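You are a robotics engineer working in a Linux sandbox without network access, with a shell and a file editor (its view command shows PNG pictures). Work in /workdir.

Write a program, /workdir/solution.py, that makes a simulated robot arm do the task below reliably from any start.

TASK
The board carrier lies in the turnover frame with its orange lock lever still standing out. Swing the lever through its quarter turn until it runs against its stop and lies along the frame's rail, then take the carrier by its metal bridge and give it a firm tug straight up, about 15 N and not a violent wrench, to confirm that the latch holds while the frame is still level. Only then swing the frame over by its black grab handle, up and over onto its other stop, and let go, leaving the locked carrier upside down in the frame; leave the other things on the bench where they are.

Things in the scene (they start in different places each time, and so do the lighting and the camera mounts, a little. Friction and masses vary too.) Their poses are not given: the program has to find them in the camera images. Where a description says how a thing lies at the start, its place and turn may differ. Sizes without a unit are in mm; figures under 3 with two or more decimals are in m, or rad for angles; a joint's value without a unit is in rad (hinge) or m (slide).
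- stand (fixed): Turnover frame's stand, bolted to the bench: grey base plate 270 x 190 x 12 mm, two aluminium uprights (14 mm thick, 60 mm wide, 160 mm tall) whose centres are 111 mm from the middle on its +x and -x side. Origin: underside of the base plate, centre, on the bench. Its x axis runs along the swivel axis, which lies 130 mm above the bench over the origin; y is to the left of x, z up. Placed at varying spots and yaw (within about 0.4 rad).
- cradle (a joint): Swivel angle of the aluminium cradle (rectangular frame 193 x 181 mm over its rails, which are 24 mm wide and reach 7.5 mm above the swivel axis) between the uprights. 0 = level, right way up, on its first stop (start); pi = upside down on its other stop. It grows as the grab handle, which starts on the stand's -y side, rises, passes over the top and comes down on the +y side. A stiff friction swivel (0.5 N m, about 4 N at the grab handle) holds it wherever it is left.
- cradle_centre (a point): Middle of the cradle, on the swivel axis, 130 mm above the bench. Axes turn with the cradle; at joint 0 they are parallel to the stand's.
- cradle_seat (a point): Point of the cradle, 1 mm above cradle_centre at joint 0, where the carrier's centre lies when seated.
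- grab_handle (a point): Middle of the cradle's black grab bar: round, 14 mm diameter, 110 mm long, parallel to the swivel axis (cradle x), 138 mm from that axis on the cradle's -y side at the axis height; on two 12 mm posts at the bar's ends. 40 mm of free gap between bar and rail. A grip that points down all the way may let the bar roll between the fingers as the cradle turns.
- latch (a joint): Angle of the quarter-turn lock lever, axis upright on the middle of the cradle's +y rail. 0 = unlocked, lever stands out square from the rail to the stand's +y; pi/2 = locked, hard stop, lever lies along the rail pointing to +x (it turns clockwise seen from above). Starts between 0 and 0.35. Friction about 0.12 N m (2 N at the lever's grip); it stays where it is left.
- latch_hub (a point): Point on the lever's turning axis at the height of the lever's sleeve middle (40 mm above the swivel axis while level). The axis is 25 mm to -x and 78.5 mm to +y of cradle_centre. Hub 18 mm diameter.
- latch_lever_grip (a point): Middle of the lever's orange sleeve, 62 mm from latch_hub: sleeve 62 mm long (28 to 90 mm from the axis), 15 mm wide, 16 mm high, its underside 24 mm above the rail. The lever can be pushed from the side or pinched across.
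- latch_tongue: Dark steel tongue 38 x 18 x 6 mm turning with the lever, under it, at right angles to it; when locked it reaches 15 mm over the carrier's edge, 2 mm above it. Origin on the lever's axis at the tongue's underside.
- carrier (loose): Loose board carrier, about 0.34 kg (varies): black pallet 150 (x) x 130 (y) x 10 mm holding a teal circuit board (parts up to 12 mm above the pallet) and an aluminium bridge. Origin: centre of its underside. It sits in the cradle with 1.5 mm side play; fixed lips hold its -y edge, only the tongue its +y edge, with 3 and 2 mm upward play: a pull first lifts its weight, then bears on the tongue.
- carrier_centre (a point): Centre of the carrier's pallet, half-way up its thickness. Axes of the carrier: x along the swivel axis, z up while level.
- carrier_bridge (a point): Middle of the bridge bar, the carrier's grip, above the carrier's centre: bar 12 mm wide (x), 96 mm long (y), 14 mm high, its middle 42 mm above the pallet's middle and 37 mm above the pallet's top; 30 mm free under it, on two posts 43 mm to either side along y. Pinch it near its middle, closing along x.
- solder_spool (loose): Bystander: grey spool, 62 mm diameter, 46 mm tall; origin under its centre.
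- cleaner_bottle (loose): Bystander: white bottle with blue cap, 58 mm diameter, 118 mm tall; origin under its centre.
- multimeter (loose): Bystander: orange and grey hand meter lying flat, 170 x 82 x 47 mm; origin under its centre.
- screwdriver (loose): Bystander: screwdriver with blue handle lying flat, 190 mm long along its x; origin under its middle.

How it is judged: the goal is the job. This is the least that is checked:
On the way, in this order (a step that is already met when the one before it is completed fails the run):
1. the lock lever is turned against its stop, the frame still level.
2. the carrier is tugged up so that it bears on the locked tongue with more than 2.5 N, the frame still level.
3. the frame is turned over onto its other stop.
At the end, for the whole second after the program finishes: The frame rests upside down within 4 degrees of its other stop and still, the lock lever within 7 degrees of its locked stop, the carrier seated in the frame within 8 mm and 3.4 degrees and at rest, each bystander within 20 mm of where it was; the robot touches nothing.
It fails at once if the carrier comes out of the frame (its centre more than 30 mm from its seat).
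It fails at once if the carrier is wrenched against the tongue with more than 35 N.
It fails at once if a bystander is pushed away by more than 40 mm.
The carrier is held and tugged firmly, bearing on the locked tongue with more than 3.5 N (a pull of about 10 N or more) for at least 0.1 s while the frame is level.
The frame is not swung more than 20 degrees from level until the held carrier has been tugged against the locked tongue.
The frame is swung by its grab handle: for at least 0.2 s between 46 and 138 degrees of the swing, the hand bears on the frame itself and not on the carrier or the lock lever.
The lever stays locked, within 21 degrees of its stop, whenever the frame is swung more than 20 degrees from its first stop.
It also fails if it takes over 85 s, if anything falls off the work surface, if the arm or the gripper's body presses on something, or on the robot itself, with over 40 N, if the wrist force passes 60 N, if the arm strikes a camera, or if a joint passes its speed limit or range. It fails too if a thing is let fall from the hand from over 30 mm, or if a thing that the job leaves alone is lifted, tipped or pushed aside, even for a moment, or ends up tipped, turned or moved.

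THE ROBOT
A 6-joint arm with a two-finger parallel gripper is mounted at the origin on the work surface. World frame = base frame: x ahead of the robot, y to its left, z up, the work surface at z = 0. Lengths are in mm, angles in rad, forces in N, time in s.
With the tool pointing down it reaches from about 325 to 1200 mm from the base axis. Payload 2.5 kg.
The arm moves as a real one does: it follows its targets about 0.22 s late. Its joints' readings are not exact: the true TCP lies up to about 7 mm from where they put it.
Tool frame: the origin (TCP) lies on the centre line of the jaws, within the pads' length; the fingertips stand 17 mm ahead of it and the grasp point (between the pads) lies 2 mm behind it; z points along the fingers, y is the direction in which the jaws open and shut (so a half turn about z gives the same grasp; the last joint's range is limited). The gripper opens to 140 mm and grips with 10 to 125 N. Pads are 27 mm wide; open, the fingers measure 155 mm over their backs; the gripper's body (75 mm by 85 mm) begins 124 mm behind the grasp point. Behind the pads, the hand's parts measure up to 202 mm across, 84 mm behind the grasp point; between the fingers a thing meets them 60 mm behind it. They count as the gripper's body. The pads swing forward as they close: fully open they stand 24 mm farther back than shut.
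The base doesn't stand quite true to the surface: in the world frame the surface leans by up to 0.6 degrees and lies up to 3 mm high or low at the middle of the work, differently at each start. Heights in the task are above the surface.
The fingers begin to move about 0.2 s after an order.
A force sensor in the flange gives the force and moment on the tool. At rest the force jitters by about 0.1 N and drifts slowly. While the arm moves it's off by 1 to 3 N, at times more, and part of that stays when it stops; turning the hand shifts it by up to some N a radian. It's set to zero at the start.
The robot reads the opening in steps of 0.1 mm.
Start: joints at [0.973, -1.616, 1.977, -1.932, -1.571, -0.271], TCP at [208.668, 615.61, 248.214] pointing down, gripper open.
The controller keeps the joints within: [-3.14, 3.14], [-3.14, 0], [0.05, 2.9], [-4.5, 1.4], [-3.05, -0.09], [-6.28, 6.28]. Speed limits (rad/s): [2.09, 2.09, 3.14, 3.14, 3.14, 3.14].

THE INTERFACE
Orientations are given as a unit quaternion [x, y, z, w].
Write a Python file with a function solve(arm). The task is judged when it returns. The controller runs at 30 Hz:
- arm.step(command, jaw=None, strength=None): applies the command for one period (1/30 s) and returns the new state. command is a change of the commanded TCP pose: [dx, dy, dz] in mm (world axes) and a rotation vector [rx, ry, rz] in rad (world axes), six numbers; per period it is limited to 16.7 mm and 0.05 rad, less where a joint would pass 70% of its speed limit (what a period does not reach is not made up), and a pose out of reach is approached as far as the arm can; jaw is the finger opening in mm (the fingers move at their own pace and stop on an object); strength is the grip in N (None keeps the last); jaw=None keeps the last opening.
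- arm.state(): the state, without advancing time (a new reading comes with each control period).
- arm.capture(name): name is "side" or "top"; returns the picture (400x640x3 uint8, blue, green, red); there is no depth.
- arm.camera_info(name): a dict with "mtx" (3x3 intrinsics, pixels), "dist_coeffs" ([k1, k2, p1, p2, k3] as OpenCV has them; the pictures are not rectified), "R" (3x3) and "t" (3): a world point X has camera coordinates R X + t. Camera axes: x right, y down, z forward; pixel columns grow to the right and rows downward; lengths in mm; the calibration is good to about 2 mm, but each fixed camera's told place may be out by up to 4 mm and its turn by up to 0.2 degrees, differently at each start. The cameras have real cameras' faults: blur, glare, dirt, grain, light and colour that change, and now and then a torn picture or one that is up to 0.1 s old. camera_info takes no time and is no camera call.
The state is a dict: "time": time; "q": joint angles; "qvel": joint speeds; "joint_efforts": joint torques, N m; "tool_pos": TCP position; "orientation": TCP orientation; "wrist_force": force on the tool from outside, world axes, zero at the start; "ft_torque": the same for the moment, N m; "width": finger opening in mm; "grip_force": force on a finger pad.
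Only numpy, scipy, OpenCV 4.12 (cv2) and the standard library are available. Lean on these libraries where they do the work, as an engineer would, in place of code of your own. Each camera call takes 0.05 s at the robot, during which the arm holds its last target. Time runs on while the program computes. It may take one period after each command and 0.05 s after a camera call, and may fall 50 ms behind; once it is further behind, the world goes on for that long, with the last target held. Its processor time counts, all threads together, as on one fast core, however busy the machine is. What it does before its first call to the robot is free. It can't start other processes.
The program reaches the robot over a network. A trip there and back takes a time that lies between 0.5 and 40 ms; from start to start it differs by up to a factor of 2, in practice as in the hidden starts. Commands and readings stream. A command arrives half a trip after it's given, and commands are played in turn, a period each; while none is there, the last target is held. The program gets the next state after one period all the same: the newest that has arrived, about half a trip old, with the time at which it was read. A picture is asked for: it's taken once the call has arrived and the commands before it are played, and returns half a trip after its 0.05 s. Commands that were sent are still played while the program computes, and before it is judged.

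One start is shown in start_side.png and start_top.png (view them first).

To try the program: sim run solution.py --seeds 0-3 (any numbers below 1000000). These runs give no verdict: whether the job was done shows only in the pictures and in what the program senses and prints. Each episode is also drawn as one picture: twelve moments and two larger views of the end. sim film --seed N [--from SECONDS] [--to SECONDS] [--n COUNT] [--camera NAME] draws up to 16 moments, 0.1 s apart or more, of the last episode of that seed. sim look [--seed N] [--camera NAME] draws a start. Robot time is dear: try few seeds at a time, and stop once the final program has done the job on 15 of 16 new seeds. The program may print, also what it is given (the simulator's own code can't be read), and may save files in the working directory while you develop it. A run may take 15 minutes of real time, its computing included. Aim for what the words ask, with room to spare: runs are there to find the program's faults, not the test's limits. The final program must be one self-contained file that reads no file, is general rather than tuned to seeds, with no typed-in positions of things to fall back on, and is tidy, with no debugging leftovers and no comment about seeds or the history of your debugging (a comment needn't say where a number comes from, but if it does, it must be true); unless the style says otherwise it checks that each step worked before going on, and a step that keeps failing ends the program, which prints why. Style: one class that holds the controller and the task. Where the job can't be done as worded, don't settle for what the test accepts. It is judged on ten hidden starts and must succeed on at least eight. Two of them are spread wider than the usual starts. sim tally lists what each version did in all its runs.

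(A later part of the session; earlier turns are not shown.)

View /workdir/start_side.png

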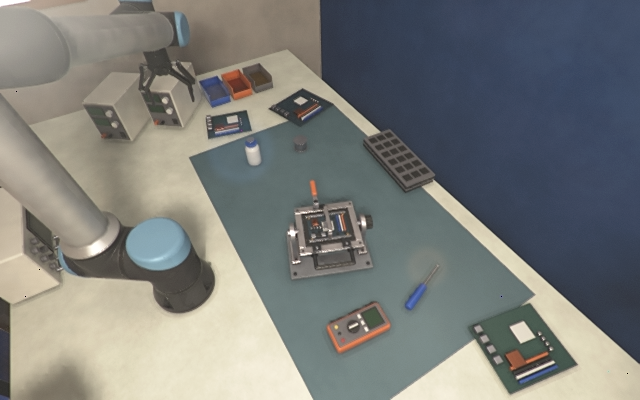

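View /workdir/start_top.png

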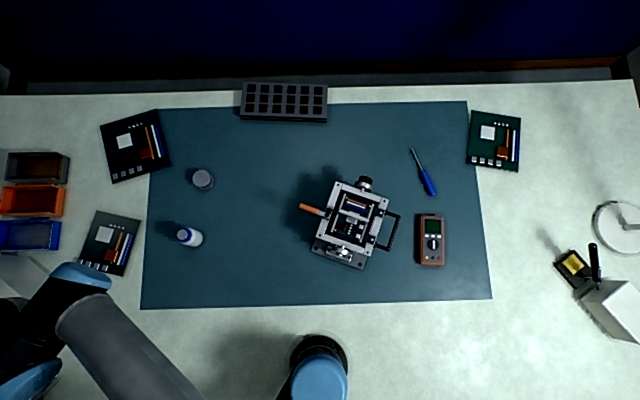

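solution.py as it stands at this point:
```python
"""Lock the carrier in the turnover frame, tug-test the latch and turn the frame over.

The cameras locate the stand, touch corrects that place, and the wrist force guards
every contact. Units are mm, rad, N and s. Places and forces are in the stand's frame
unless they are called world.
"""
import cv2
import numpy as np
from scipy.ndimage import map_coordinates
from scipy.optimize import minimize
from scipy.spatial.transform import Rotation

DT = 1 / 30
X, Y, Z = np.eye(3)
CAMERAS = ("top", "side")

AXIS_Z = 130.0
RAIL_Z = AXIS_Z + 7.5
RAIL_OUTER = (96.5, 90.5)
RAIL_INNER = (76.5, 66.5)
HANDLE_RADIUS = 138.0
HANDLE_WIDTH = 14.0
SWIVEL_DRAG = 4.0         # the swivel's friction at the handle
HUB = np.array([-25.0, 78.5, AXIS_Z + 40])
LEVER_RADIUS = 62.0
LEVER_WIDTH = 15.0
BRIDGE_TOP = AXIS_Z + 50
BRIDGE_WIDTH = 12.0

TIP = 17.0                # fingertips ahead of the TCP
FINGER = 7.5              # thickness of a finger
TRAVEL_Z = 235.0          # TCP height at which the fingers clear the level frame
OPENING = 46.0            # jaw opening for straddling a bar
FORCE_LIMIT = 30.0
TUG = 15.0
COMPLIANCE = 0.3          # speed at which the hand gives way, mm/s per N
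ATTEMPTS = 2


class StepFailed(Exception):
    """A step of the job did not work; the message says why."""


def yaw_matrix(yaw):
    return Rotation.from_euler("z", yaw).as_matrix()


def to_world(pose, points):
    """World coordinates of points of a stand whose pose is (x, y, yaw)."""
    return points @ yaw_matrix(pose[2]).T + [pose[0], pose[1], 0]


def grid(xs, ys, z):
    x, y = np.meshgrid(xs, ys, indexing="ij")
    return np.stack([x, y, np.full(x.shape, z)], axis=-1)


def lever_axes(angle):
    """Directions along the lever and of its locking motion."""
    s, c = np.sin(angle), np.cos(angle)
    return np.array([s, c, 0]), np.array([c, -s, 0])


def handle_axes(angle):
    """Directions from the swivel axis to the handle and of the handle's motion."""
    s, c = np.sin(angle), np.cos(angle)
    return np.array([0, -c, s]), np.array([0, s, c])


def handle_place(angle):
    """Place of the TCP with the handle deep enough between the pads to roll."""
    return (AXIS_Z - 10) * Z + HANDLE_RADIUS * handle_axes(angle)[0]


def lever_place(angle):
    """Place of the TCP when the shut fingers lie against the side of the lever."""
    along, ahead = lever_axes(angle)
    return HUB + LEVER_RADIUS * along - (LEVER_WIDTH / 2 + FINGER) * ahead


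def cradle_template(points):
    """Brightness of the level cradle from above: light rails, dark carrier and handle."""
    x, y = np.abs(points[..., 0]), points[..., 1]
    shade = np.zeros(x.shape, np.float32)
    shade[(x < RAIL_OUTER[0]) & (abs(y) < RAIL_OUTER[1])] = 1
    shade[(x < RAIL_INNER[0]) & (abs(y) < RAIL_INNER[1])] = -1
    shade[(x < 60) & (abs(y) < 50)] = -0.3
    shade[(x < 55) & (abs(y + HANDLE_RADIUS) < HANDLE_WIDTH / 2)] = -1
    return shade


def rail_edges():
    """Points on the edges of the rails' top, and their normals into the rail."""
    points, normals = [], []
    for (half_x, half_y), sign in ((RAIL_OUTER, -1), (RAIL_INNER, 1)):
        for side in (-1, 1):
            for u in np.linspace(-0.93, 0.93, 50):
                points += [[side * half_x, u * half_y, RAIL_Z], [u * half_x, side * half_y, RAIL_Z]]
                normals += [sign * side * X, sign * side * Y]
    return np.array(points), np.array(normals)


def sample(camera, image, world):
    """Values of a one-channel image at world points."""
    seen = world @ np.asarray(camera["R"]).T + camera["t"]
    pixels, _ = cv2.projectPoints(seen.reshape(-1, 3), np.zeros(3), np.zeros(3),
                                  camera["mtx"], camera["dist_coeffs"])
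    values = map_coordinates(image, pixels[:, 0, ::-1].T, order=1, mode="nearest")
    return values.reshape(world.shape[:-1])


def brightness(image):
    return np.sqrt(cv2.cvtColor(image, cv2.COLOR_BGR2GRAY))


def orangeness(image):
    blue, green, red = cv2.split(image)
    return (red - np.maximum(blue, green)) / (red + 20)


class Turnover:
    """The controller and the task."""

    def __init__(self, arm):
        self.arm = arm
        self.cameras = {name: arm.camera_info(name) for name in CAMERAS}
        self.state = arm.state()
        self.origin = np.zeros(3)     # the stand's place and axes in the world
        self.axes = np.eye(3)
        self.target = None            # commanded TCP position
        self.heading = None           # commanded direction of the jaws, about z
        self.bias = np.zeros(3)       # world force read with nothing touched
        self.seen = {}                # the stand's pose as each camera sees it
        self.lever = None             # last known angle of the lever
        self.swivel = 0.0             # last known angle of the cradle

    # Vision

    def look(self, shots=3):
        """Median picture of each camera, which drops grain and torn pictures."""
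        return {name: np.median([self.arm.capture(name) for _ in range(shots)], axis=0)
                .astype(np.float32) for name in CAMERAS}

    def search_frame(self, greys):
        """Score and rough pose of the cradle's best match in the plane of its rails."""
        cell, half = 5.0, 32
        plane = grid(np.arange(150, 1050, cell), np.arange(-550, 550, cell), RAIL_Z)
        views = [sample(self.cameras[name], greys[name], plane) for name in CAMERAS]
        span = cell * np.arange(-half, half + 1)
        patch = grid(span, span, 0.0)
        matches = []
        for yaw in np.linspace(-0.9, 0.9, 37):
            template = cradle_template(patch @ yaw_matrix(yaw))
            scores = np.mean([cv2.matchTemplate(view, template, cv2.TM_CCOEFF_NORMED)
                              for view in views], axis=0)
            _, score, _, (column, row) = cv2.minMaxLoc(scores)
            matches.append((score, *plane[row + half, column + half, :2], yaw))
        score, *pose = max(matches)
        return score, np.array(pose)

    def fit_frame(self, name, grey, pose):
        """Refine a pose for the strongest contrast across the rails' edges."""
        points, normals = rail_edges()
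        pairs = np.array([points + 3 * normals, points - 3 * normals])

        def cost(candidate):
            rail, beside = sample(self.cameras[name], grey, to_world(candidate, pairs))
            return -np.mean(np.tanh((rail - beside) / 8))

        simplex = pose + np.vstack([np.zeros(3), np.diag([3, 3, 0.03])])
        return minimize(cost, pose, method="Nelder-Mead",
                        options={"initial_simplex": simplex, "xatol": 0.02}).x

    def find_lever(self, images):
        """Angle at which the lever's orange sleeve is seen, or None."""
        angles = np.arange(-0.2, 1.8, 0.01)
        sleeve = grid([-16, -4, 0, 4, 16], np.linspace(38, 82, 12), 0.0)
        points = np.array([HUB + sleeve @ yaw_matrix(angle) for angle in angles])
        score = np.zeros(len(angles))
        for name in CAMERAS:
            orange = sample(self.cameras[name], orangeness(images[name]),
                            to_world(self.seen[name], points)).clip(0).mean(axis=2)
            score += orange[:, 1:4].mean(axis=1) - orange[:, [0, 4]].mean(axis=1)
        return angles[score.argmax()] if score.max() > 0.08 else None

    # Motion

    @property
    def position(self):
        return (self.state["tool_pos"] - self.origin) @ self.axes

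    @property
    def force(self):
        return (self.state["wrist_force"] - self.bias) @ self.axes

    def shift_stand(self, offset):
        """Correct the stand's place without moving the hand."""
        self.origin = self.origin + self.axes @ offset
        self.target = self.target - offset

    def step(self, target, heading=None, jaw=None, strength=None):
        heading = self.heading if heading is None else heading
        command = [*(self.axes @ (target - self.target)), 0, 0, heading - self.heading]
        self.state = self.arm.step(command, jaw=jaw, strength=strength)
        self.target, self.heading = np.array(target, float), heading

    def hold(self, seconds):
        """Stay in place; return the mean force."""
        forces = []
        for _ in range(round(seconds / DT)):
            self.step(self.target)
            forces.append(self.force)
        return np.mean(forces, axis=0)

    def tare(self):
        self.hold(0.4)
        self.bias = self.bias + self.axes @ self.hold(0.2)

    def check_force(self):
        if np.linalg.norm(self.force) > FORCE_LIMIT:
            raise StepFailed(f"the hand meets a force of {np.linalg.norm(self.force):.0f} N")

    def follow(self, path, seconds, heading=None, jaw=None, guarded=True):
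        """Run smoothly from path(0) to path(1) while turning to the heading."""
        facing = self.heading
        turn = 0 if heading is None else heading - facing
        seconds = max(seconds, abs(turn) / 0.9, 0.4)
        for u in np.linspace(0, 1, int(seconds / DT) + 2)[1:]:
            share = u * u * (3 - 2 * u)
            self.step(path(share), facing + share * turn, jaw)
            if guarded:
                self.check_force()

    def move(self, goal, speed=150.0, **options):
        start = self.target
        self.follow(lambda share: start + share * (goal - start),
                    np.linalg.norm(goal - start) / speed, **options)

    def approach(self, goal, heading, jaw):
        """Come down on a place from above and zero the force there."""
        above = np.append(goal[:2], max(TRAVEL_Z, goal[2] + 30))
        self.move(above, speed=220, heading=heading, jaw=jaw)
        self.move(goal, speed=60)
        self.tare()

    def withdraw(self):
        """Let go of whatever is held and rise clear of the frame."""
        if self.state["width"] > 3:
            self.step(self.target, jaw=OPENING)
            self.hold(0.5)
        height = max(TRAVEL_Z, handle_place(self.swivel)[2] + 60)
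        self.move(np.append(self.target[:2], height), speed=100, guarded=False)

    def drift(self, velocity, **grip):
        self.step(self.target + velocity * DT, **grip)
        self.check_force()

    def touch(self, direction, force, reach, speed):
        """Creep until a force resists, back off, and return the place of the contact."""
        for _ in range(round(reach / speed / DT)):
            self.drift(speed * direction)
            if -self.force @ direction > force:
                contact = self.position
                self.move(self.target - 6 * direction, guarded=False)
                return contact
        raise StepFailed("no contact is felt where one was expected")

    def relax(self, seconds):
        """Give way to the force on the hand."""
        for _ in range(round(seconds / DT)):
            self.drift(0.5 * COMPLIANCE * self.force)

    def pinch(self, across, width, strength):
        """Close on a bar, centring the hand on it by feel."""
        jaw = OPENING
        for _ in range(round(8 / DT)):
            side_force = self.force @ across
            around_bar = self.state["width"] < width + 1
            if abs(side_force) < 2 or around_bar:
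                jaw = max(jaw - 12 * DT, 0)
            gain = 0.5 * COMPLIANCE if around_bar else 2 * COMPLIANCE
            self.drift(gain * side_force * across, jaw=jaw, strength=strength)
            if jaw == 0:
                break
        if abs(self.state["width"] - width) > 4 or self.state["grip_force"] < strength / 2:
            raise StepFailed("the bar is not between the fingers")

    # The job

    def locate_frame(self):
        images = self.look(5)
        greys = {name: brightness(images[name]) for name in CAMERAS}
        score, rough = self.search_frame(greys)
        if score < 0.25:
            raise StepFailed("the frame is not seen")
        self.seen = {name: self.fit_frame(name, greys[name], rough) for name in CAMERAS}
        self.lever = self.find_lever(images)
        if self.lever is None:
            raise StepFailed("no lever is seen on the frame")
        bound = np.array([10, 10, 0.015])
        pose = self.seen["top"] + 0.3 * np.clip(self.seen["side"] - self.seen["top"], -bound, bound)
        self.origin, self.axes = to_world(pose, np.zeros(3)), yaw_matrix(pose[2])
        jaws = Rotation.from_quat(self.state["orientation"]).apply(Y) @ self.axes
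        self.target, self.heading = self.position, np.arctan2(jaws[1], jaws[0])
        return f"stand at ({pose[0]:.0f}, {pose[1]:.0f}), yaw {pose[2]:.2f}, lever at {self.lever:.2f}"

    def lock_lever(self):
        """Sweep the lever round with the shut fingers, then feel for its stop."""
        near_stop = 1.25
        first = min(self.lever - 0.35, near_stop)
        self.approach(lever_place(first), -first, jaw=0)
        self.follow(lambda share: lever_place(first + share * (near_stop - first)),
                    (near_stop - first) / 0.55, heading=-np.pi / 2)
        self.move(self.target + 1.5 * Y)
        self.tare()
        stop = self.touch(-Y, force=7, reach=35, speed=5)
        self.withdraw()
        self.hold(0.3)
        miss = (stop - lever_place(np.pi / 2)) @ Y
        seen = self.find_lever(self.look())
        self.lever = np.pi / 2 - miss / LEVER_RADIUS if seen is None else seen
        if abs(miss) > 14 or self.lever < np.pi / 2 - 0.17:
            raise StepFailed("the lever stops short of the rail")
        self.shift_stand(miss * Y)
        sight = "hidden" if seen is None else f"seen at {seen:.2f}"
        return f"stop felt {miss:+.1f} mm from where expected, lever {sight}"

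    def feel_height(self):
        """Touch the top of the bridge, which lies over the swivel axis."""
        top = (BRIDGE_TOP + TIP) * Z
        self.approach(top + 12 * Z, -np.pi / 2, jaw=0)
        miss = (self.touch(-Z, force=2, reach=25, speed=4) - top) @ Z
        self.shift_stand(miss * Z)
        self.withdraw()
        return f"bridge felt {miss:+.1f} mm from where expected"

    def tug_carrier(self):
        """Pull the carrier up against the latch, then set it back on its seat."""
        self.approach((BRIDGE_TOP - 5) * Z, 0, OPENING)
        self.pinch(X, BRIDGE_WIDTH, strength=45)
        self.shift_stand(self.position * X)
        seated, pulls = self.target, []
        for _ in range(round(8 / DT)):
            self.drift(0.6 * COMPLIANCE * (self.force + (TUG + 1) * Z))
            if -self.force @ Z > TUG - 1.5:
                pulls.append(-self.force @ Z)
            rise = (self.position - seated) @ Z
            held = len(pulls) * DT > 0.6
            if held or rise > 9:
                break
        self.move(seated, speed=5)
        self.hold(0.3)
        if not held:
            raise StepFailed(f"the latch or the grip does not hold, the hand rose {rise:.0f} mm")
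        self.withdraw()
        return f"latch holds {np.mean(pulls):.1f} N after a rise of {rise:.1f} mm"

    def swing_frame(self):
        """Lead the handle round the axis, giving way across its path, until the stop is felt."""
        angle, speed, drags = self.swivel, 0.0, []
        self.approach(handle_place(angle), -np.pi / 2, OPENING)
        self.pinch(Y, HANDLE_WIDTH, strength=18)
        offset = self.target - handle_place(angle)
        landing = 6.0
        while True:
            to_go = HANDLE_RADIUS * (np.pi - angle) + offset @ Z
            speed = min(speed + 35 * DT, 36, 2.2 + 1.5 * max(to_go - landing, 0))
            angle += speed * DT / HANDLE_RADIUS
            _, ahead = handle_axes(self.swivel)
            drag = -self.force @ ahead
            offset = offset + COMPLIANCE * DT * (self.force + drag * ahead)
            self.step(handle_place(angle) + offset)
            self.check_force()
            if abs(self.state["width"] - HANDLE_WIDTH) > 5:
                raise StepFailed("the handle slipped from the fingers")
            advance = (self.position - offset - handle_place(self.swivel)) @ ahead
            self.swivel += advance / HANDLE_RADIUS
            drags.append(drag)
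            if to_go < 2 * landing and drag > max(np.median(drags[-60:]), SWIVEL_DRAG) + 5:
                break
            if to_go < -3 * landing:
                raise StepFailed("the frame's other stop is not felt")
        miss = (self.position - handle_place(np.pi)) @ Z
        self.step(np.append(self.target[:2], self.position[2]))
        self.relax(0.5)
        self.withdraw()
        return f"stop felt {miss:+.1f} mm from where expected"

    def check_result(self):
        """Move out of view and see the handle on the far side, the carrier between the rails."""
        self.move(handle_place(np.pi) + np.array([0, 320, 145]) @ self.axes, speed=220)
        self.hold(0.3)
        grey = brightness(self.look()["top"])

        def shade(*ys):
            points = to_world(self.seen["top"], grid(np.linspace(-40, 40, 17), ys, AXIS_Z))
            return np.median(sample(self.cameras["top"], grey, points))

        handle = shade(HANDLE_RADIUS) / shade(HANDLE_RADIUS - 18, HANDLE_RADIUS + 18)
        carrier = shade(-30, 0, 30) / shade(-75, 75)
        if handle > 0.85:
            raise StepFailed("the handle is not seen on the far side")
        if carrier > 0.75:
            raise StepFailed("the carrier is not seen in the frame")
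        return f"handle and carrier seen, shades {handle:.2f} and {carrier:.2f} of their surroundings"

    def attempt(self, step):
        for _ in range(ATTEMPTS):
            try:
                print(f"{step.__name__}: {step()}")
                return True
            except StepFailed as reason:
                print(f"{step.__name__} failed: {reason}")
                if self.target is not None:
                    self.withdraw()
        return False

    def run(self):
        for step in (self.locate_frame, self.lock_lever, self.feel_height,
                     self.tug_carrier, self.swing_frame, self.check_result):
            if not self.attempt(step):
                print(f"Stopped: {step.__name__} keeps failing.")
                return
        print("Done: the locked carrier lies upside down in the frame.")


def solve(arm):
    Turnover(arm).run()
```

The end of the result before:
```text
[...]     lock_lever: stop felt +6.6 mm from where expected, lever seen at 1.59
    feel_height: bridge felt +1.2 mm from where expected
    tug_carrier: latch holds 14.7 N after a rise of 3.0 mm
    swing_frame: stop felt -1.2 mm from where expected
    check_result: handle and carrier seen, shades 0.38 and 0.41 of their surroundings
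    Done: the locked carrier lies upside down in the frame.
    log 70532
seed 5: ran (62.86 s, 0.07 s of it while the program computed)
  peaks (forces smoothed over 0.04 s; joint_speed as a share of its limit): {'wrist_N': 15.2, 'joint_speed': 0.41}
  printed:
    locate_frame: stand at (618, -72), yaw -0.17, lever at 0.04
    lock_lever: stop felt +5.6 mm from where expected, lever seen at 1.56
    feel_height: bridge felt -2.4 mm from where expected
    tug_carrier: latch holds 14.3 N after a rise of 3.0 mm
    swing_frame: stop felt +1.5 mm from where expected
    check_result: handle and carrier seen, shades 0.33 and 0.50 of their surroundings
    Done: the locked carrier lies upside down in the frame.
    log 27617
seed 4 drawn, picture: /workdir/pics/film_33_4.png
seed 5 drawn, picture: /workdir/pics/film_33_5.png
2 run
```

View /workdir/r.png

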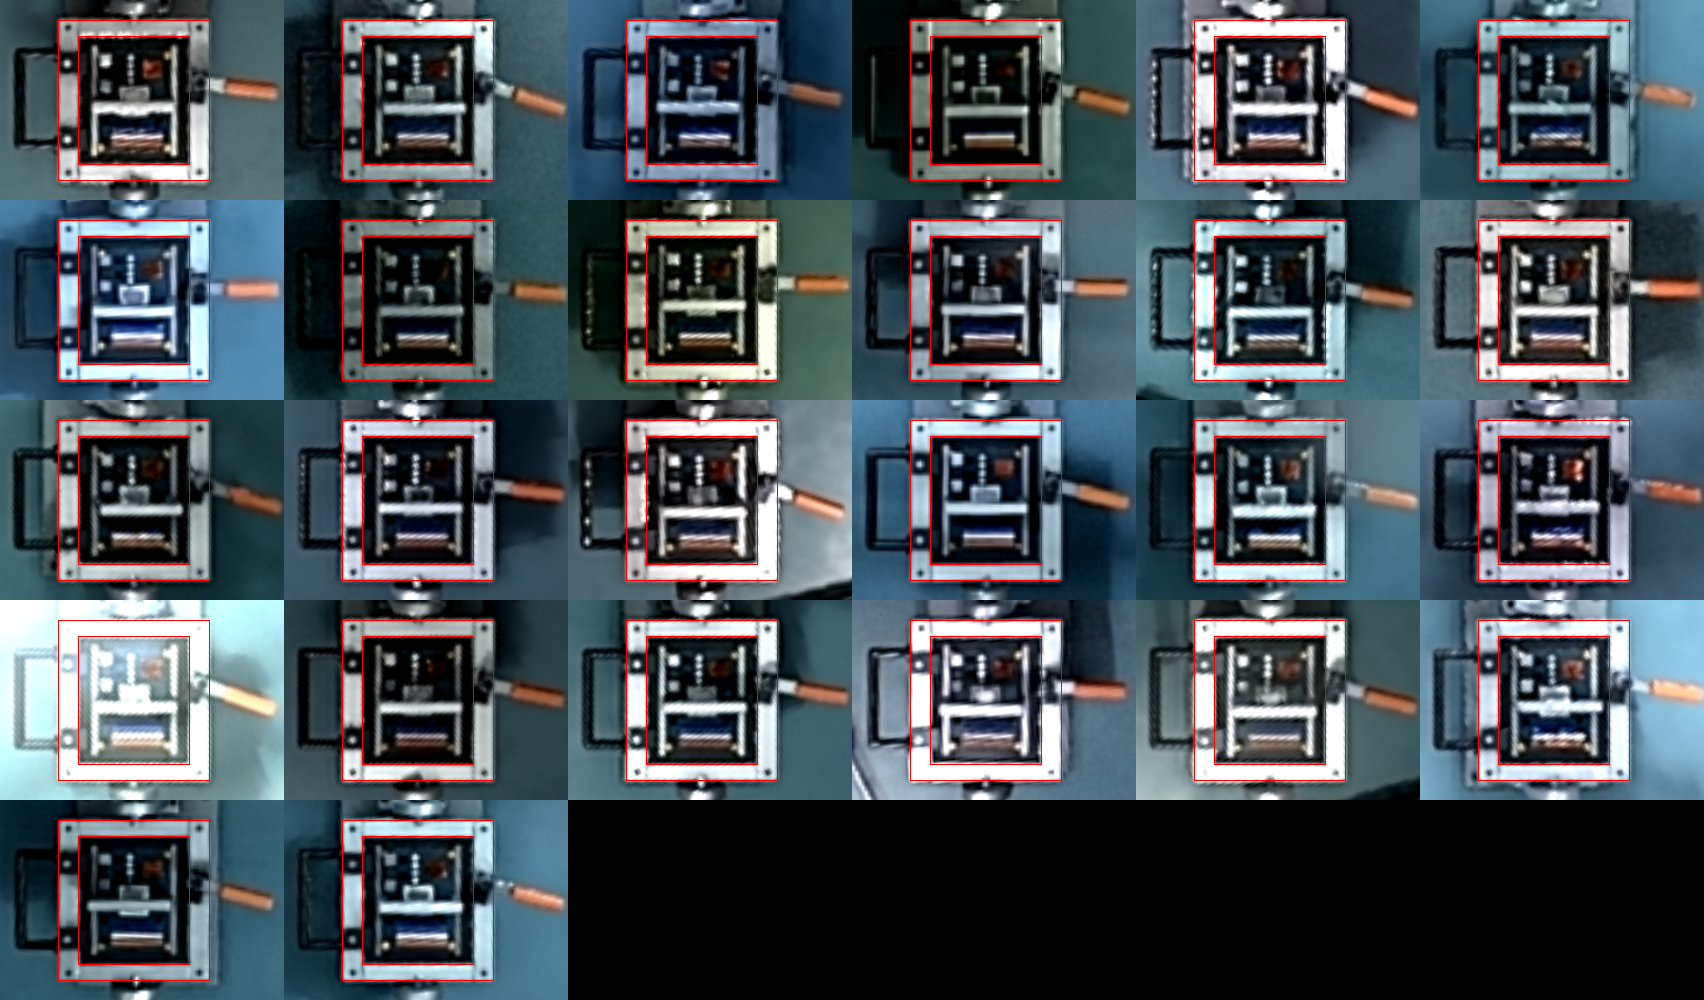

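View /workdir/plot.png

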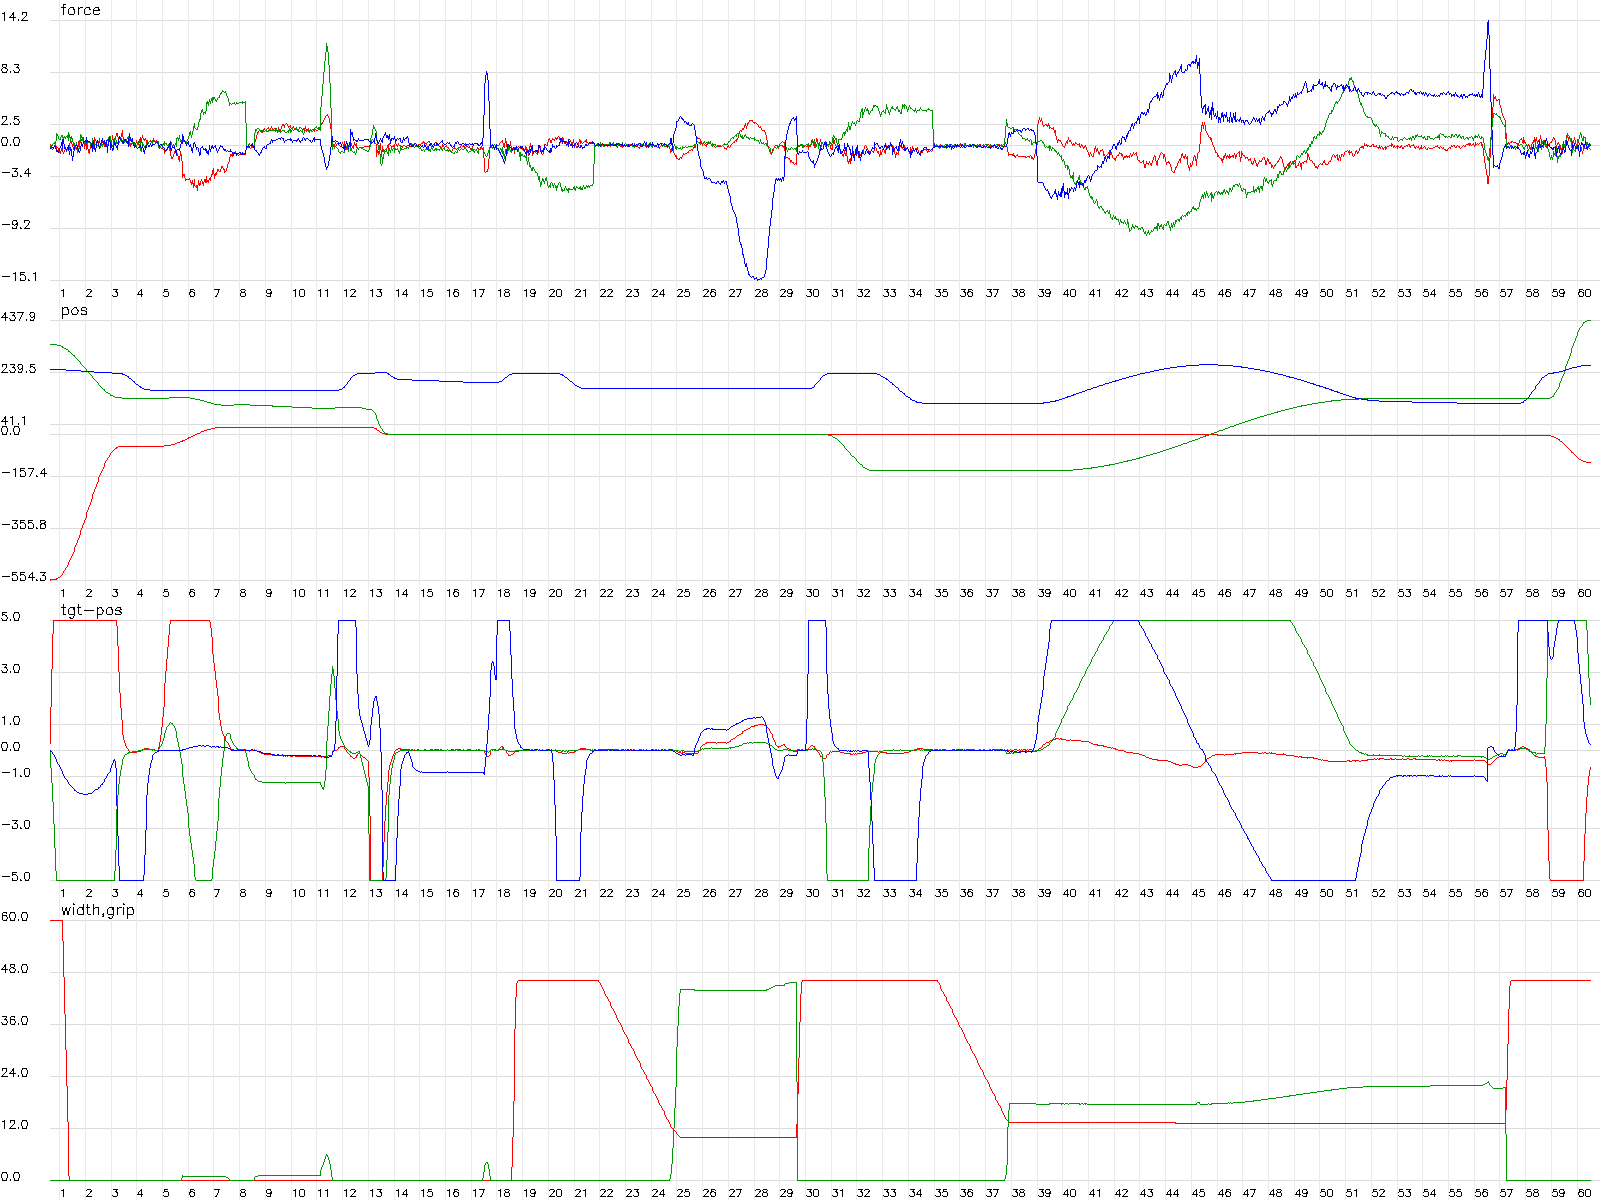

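```bash
cd /workdir; python3 - <<'E'
s=open('solution.py').read()
def rep(a,b):
    global s
    assert s.count(a)==1,a
    s=s.replace(a,b)
rep("near_stop = 1.25","near_stop = 1.18")
rep("reach=35","reach=42")
rep("abs(miss) > 14","abs(miss) > 18")
rep("score < 0.25","score < 0.27")
rep("see the handle on the far side, the carrier between the rails.","see that the handle has stayed on the far side.")
a=s.index("        handle = shade(");b=s.index("    def attempt")
s=s[:a]+'''        contrast = 1 - shade(HANDLE_RADIUS) / shade(HANDLE_RADIUS - 18, HANDLE_RADIUS + 18)
        if contrast < 0.08:
            raise StepFailed("the handle is not seen on the far side")
        return f"handle seen on the far side, contrast {contrast:.2f}"

'''+s[b:]
rep("Done: the locked carrier lies upside down in the frame.","Done: lever locked, latch tested, frame turned over.")
open('solution.py','w').write(s)
E
cat solution.py; sim run solution.py --seeds 100-103
```

```text
"""Lock the carrier in the turnover frame, tug-test the latch and turn the frame over.

The cameras locate the stand, touch corrects that place, and the wrist force guards
every contact. Units are mm, rad, N and s. Places and forces are in the stand's frame
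unless they are called world.
"""
import cv2
import numpy as np
from scipy.ndimage import map_coordinates
from scipy.optimize import minimize
from scipy.spatial.transform import Rotation

DT = 1 / 30
X, Y, Z = np.eye(3)
CAMERAS = ("top", "side")

AXIS_Z = 130.0
RAIL_Z = AXIS_Z + 7.5
RAIL_OUTER = (96.5, 90.5)
RAIL_INNER = (76.5, 66.5)
HANDLE_RADIUS = 138.0
HANDLE_WIDTH = 14.0
SWIVEL_DRAG = 4.0         # the swivel's friction at the handle
HUB = np.array([-25.0, 78.5, AXIS_Z + 40])
LEVER_RADIUS = 62.0
LEVER_WIDTH = 15.0
BRIDGE_TOP = AXIS_Z + 50
BRIDGE_WIDTH = 12.0

TIP = 17.0                # fingertips ahead of the TCP
FINGER = 7.5              # thickness of a finger
TRAVEL_Z = 235.0          # TCP height at which the fingers clear the level frame
OPENING = 46.0            # jaw opening for straddling a bar
FORCE_LIMIT = 30.0
TUG = 15.0
COMPLIANCE = 0.3          # speed at which the hand gives way, mm/s per N
ATTEMPTS = 2


class StepFailed(Exception):
    """A step of the job did not work; the message says why."""


def yaw_matrix(yaw):
    return Rotation.from_euler("z", yaw).as_matrix()


def to_world(pose, points):
    """World coordinates of points of a stand whose pose is (x, y, yaw)."""
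    return points @ yaw_matrix(pose[2]).T + [pose[0], pose[1], 0]


def grid(xs, ys, z):
    x, y = np.meshgrid(xs, ys, indexing="ij")
    return np.stack([x, y, np.full(x.shape, z)], axis=-1)


def lever_axes(angle):
    """Directions along the lever and of its locking motion."""
    s, c = np.sin(angle), np.cos(angle)
    return np.array([s, c, 0]), np.array([c, -s, 0])


def handle_axes(angle):
    """Directions from the swivel axis to the handle and of the handle's motion."""
    s, c = np.sin(angle), np.cos(angle)
    return np.array([0, -c, s]), np.array([0, s, c])


def handle_place(angle):
    """Place of the TCP with the handle deep enough between the pads to roll."""
    return (AXIS_Z - 10) * Z + HANDLE_RADIUS * handle_axes(angle)[0]


def lever_place(angle):
    """Place of the TCP when the shut fingers lie against the side of the lever."""
    along, ahead = lever_axes(angle)
    return HUB + LEVER_RADIUS * along - (LEVER_WIDTH / 2 + FINGER) * ahead


def cradle_template(points):
    """Brightness of the level cradle from above: light rails, dark carrier and handle."""
    x, y = np.abs(points[..., 0]), points[..., 1]
    shade = np.zeros(x.shape, np.float32)
    shade[(x < RAIL_OUTER[0]) & (abs(y) < RAIL_OUTER[1])] = 1
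    shade[(x < RAIL_INNER[0]) & (abs(y) < RAIL_INNER[1])] = -1
    shade[(x < 60) & (abs(y) < 50)] = -0.3
    shade[(x < 55) & (abs(y + HANDLE_RADIUS) < HANDLE_WIDTH / 2)] = -1
    return shade


def rail_edges():
    """Points on the edges of the rails' top, and their normals into the rail."""
    points, normals = [], []
    for (half_x, half_y), sign in ((RAIL_OUTER, -1), (RAIL_INNER, 1)):
        for side in (-1, 1):
            for u in np.linspace(-0.93, 0.93, 50):
                points += [[side * half_x, u * half_y, RAIL_Z], [u * half_x, side * half_y, RAIL_Z]]
                normals += [sign * side * X, sign * side * Y]
    return np.array(points), np.array(normals)


def sample(camera, image, world):
    """Values of a one-channel image at world points."""
    seen = world @ np.asarray(camera["R"]).T + camera["t"]
    pixels, _ = cv2.projectPoints(seen.reshape(-1, 3), np.zeros(3), np.zeros(3),
                                  camera["mtx"], camera["dist_coeffs"])
    values = map_coordinates(image, pixels[:, 0, ::-1].T, order=1, mode="nearest")
    return values.reshape(world.shape[:-1])


def brightness(image):
    return np.sqrt(cv2.cvtColor(image, cv2.COLOR_BGR2GRAY))


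def orangeness(image):
    blue, green, red = cv2.split(image)
    return (red - np.maximum(blue, green)) / (red + 20)


class Turnover:
    """The controller and the task."""

    def __init__(self, arm):
        self.arm = arm
        self.cameras = {name: arm.camera_info(name) for name in CAMERAS}
        self.state = arm.state()
        self.origin = np.zeros(3)     # the stand's place and axes in the world
        self.axes = np.eye(3)
        self.target = None            # commanded TCP position
        self.heading = None           # commanded direction of the jaws, about z
        self.bias = np.zeros(3)       # world force read with nothing touched
        self.seen = {}                # the stand's pose as each camera sees it
        self.lever = None             # last known angle of the lever
        self.swivel = 0.0             # last known angle of the cradle

    # Vision

    def look(self, shots=3):
        """Median picture of each camera, which drops grain and torn pictures."""
        return {name: np.median([self.arm.capture(name) for _ in range(shots)], axis=0)
                .astype(np.float32) for name in CAMERAS}

    def search_frame(self, greys):
        """Score and rough pose of the cradle's best match in the plane of its rails."""
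        cell, half = 5.0, 32
        plane = grid(np.arange(150, 1050, cell), np.arange(-550, 550, cell), RAIL_Z)
        views = [sample(self.cameras[name], greys[name], plane) for name in CAMERAS]
        span = cell * np.arange(-half, half + 1)
        patch = grid(span, span, 0.0)
        matches = []
        for yaw in np.linspace(-0.9, 0.9, 37):
            template = cradle_template(patch @ yaw_matrix(yaw))
            scores = np.mean([cv2.matchTemplate(view, template, cv2.TM_CCOEFF_NORMED)
                              for view in views], axis=0)
            _, score, _, (column, row) = cv2.minMaxLoc(scores)
            matches.append((score, *plane[row + half, column + half, :2], yaw))
        score, *pose = max(matches)
        return score, np.array(pose)

    def fit_frame(self, name, grey, pose):
        """Refine a pose for the strongest contrast across the rails' edges."""
        points, normals = rail_edges()
        pairs = np.array([points + 3 * normals, points - 3 * normals])

        def cost(candidate):
            rail, beside = sample(self.cameras[name], grey, to_world(candidate, pairs))
            return -np.mean(np.tanh((rail - beside) / 8))

        simplex = pose + np.vstack([np.zeros(3), np.diag([3, 3, 0.03])])
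        return minimize(cost, pose, method="Nelder-Mead",
                        options={"initial_simplex": simplex, "xatol": 0.02}).x

    def find_lever(self, images):
        """Angle at which the lever's orange sleeve is seen, or None."""
        angles = np.arange(-0.2, 1.8, 0.01)
        sleeve = grid([-16, -4, 0, 4, 16], np.linspace(38, 82, 12), 0.0)
        points = np.array([HUB + sleeve @ yaw_matrix(angle) for angle in angles])
        score = np.zeros(len(angles))
        for name in CAMERAS:
            orange = sample(self.cameras[name], orangeness(images[name]),
                            to_world(self.seen[name], points)).clip(0).mean(axis=2)
            score += orange[:, 1:4].mean(axis=1) - orange[:, [0, 4]].mean(axis=1)
        return angles[score.argmax()] if score.max() > 0.08 else None

    # Motion

    @property
    def position(self):
        return (self.state["tool_pos"] - self.origin) @ self.axes

    @property
    def force(self):
        return (self.state["wrist_force"] - self.bias) @ self.axes

    def shift_stand(self, offset):
        """Correct the stand's place without moving the hand."""
        self.origin = self.origin + self.axes @ offset
        self.target = self.target - offset

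    def step(self, target, heading=None, jaw=None, strength=None):
        heading = self.heading if heading is None else heading
        command = [*(self.axes @ (target - self.target)), 0, 0, heading - self.heading]
        self.state = self.arm.step(command, jaw=jaw, strength=strength)
        self.target, self.heading = np.array(target, float), heading

    def hold(self, seconds):
        """Stay in place; return the mean force."""
        forces = []
        for _ in range(round(seconds / DT)):
            self.step(self.target)
            forces.append(self.force)
        return np.mean(forces, axis=0)

    def tare(self):
        self.hold(0.4)
        self.bias = self.bias + self.axes @ self.hold(0.2)

    def check_force(self):
        if np.linalg.norm(self.force) > FORCE_LIMIT:
            raise StepFailed(f"the hand meets a force of {np.linalg.norm(self.force):.0f} N")

    def follow(self, path, seconds, heading=None, jaw=None, guarded=True):
        """Run smoothly from path(0) to path(1) while turning to the heading."""
        facing = self.heading
        turn = 0 if heading is None else heading - facing
        seconds = max(seconds, abs(turn) / 0.9, 0.4)
        for u in np.linspace(0, 1, int(seconds / DT) + 2)[1:]:
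            share = u * u * (3 - 2 * u)
            self.step(path(share), facing + share * turn, jaw)
            if guarded:
                self.check_force()

    def move(self, goal, speed=150.0, **options):
        start = self.target
        self.follow(lambda share: start + share * (goal - start),
                    np.linalg.norm(goal - start) / speed, **options)

    def approach(self, goal, heading, jaw):
        """Come down on a place from above and zero the force there."""
        above = np.append(goal[:2], max(TRAVEL_Z, goal[2] + 30))
        self.move(above, speed=220, heading=heading, jaw=jaw)
        self.move(goal, speed=60)
        self.tare()

    def withdraw(self):
        """Let go of whatever is held and rise clear of the frame."""
        if self.state["width"] > 3:
            self.step(self.target, jaw=OPENING)
            self.hold(0.5)
        height = max(TRAVEL_Z, handle_place(self.swivel)[2] + 60)
        self.move(np.append(self.target[:2], height), speed=100, guarded=False)

    def drift(self, velocity, **grip):
        self.step(self.target + velocity * DT, **grip)
        self.check_force()

    def touch(self, direction, force, reach, speed):
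        """Creep until a force resists, back off, and return the place of the contact."""
        for _ in range(round(reach / speed / DT)):
            self.drift(speed * direction)
            if -self.force @ direction > force:
                contact = self.position
                self.move(self.target - 6 * direction, guarded=False)
                return contact
        raise StepFailed("no contact is felt where one was expected")

    def relax(self, seconds):
        """Give way to the force on the hand."""
        for _ in range(round(seconds / DT)):
            self.drift(0.5 * COMPLIANCE * self.force)

    def pinch(self, across, width, strength):
        """Close on a bar, centring the hand on it by feel."""
        jaw = OPENING
        for _ in range(round(8 / DT)):
            side_force = self.force @ across
            around_bar = self.state["width"] < width + 1
            if abs(side_force) < 2 or around_bar:
                jaw = max(jaw - 12 * DT, 0)
            gain = 0.5 * COMPLIANCE if around_bar else 2 * COMPLIANCE
            self.drift(gain * side_force * across, jaw=jaw, strength=strength)
            if jaw == 0:
                break
        if abs(self.state["width"] - width) > 4 or self.state["grip_force"] < strength / 2:
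            raise StepFailed("the bar is not between the fingers")

    # The job

    def locate_frame(self):
        images = self.look(5)
        greys = {name: brightness(images[name]) for name in CAMERAS}
        score, rough = self.search_frame(greys)
        if score < 0.27:
            raise StepFailed("the frame is not seen")
        self.seen = {name: self.fit_frame(name, greys[name], rough) for name in CAMERAS}
        self.lever = self.find_lever(images)
        if self.lever is None:
            raise StepFailed("no lever is seen on the frame")
        bound = np.array([10, 10, 0.015])
        pose = self.seen["top"] + 0.3 * np.clip(self.seen["side"] - self.seen["top"], -bound, bound)
        self.origin, self.axes = to_world(pose, np.zeros(3)), yaw_matrix(pose[2])
        jaws = Rotation.from_quat(self.state["orientation"]).apply(Y) @ self.axes
        self.target, self.heading = self.position, np.arctan2(jaws[1], jaws[0])
        return f"stand at ({pose[0]:.0f}, {pose[1]:.0f}), yaw {pose[2]:.2f}, lever at {self.lever:.2f}"

    def lock_lever(self):
        """Sweep the lever round with the shut fingers, then feel for its stop."""
        near_stop = 1.18
        first = min(self.lever - 0.35, near_stop)
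        self.approach(lever_place(first), -first, jaw=0)
        self.follow(lambda share: lever_place(first + share * (near_stop - first)),
                    (near_stop - first) / 0.55, heading=-np.pi / 2)
        self.move(self.target + 1.5 * Y)
        self.tare()
        stop = self.touch(-Y, force=7, reach=42, speed=5)
        self.withdraw()
        self.hold(0.3)
        miss = (stop - lever_place(np.pi / 2)) @ Y
        seen = self.find_lever(self.look())
        self.lever = np.pi / 2 - miss / LEVER_RADIUS if seen is None else seen
        if abs(miss) > 18 or self.lever < np.pi / 2 - 0.17:
            raise StepFailed("the lever stops short of the rail")
        self.shift_stand(miss * Y)
        sight = "hidden" if seen is None else f"seen at {seen:.2f}"
        return f"stop felt {miss:+.1f} mm from where expected, lever {sight}"

    def feel_height(self):
        """Touch the top of the bridge, which lies over the swivel axis."""
        top = (BRIDGE_TOP + TIP) * Z
        self.approach(top + 12 * Z, -np.pi / 2, jaw=0)
        miss = (self.touch(-Z, force=2, reach=25, speed=4) - top) @ Z
        self.shift_stand(miss * Z)
        self.withdraw()
        return f"bridge felt {miss:+.1f} mm from where expected"

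    def tug_carrier(self):
        """Pull the carrier up against the latch, then set it back on its seat."""
        self.approach((BRIDGE_TOP - 5) * Z, 0, OPENING)
        self.pinch(X, BRIDGE_WIDTH, strength=45)
        self.shift_stand(self.position * X)
        seated, pulls = self.target, []
        for _ in range(round(8 / DT)):
            self.drift(0.6 * COMPLIANCE * (self.force + (TUG + 1) * Z))
            if -self.force @ Z > TUG - 1.5:
                pulls.append(-self.force @ Z)
            rise = (self.position - seated) @ Z
            held = len(pulls) * DT > 0.6
            if held or rise > 9:
                break
        self.move(seated, speed=5)
        self.hold(0.3)
        if not held:
            raise StepFailed(f"the latch or the grip does not hold, the hand rose {rise:.0f} mm")
        self.withdraw()
        return f"latch holds {np.mean(pulls):.1f} N after a rise of {rise:.1f} mm"

    def swing_frame(self):
        """Lead the handle round the axis, giving way across its path, until the stop is felt."""
        angle, speed, drags = self.swivel, 0.0, []
        self.approach(handle_place(angle), -np.pi / 2, OPENING)
        self.pinch(Y, HANDLE_WIDTH, strength=18)
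        offset = self.target - handle_place(angle)
        landing = 6.0
        while True:
            to_go = HANDLE_RADIUS * (np.pi - angle) + offset @ Z
            speed = min(speed + 35 * DT, 36, 2.2 + 1.5 * max(to_go - landing, 0))
            angle += speed * DT / HANDLE_RADIUS
            _, ahead = handle_axes(self.swivel)
            drag = -self.force @ ahead
            offset = offset + COMPLIANCE * DT * (self.force + drag * ahead)
            self.step(handle_place(angle) + offset)
            self.check_force()
            if abs(self.state["width"] - HANDLE_WIDTH) > 5:
                raise StepFailed("the handle slipped from the fingers")
            advance = (self.position - offset - handle_place(self.swivel)) @ ahead
            self.swivel += advance / HANDLE_RADIUS
            drags.append(drag)
            if to_go < 2 * landing and drag > max(np.median(drags[-60:]), SWIVEL_DRAG) + 5:
                break
            if to_go < -3 * landing:
                raise StepFailed("the frame's other stop is not felt")
        miss = (self.position - handle_place(np.pi)) @ Z
        self.step(np.append(self.target[:2], self.position[2]))
        self.relax(0.5)
        self.withdraw()
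        return f"stop felt {miss:+.1f} mm from where expected"

    def check_result(self):
        """Move out of view and see that the handle has stayed on the far side."""
        self.move(handle_place(np.pi) + np.array([0, 320, 145]) @ self.axes, speed=220)
        self.hold(0.3)
        grey = brightness(self.look()["top"])

        def shade(*ys):
            points = to_world(self.seen["top"], grid(np.linspace(-40, 40, 17), ys, AXIS_Z))
            return np.median(sample(self.cameras["top"], grey, points))

        contrast = 1 - shade(HANDLE_RADIUS) / shade(HANDLE_RADIUS - 18, HANDLE_RADIUS + 18)
        if contrast < 0.08:
            raise StepFailed("the handle is not seen on the far side")
        return f"handle seen on the far side, contrast {contrast:.2f}"

    def attempt(self, step):
        for _ in range(ATTEMPTS):
            try:
                print(f"{step.__name__}: {step()}")
                return True
            except StepFailed as reason:
                print(f"{step.__name__} failed: {reason}")
                if self.target is not None:
                    self.withdraw()
        return False

    def run(self):
        for step in (self.locate_frame, self.lock_lever, self.feel_height,
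                     self.tug_carrier, self.swing_frame, self.check_result):
            if not self.attempt(step):
                print(f"Stopped: {step.__name__} keeps failing.")
                return
        print("Done: lever locked, latch tested, frame turned over.")


def solve(arm):
    Turnover(arm).run()
seed 100: ran (62.96 s, 0.1 s of it while the program computed)
  peaks (forces smoothed over 0.04 s; joint_speed as a share of its limit): {'wrist_N': 15.17, 'joint_speed': 0.41}
  printed:
    locate_frame: stand at (601, -90), yaw -0.36, lever at 0.25
    lock_lever: stop felt +10.9 mm from where expected, lever seen at 1.56
    feel_height: bridge felt -2.0 mm from where expected
    tug_carrier: latch holds 15.0 N after a rise of 3.0 mm
    swing_frame: stop felt -0.2 mm from where expected
    check_result: handle seen on the far side, contrast 0.80
    Done: lever locked, latch tested, frame turned over.
seed 101: ran (63.87 s, 0.1 s of it while the program computed)
  peaks (forces smoothed over 0.04 s; joint_speed as a share of its limit): {'wrist_N': 16.38, 'joint_speed': 0.41}
  printed:
    locate_frame: stand at (522, -7), yaw 0.08, lever at 0.34
    lock_lever: stop felt +5.8 mm from where expected, lever seen at 1.52
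    feel_height: bridge felt -2.8 mm from where expected
    tug_carrier: latch holds 15.2 N after a rise of 3.0 mm
    swing_frame: stop felt -1.4 mm from where expected
    check_result: handle seen on the far side, contrast 0.15
    Done: lever locked, latch tested, frame turned over.
seed 102: ran (66.97 s, 0.1 s of it while the program computed)
  peaks (forces smoothed over 0.04 s; joint_speed as a share of its limit): {'wrist_N': 21.07, 'joint_speed': 0.41}
  printed:
    locate_frame: stand at (518, 132), yaw -0.16, lever at 0.40
    lock_lever: stop felt -1.7 mm from where expected, lever seen at 1.79
    feel_height: bridge felt -2.0 mm from where expected
    tug_carrier: latch holds 14.9 N after a rise of 3.0 mm
    swing_frame: stop felt +0.8 mm from where expected
    check_result failed: the handle is not seen on the far side
    check_result failed: the handle is not seen on the far side
    Stopped: check_result keeps failing.
seed 103: ran (65.94 s, 0.11 s of it while the program computed)
  peaks (forces smoothed over 0.04 s; joint_speed as a share of its limit): {'wrist_N': 15.0, 'joint_speed': 0.41}
  printed:
    locate_frame: stand at (547, -79), yaw 0.29, lever at 0.27
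    lock_lever: stop felt -2.6 mm from where expected, lever seen at 1.54
    feel_height: bridge felt -3.2 mm from where expected
    tug_carrier: latch holds 14.5 N after a rise of 3.0 mm
    swing_frame: stop felt -1.5 mm from where expected
    check_result: handle seen on the far side, contrast 0.65
    Done: lever locked, latch tested, frame turned over.
seed 100 drawn, picture: /workdir/pics/film_37_100.png
seed 101 drawn, picture: /workdir/pics/film_37_101.png
seed 102 drawn, picture: /workdir/pics/film_37_102.png
seed 103 drawn, picture: /workdir/pics/film_37_103.png
4 run
```

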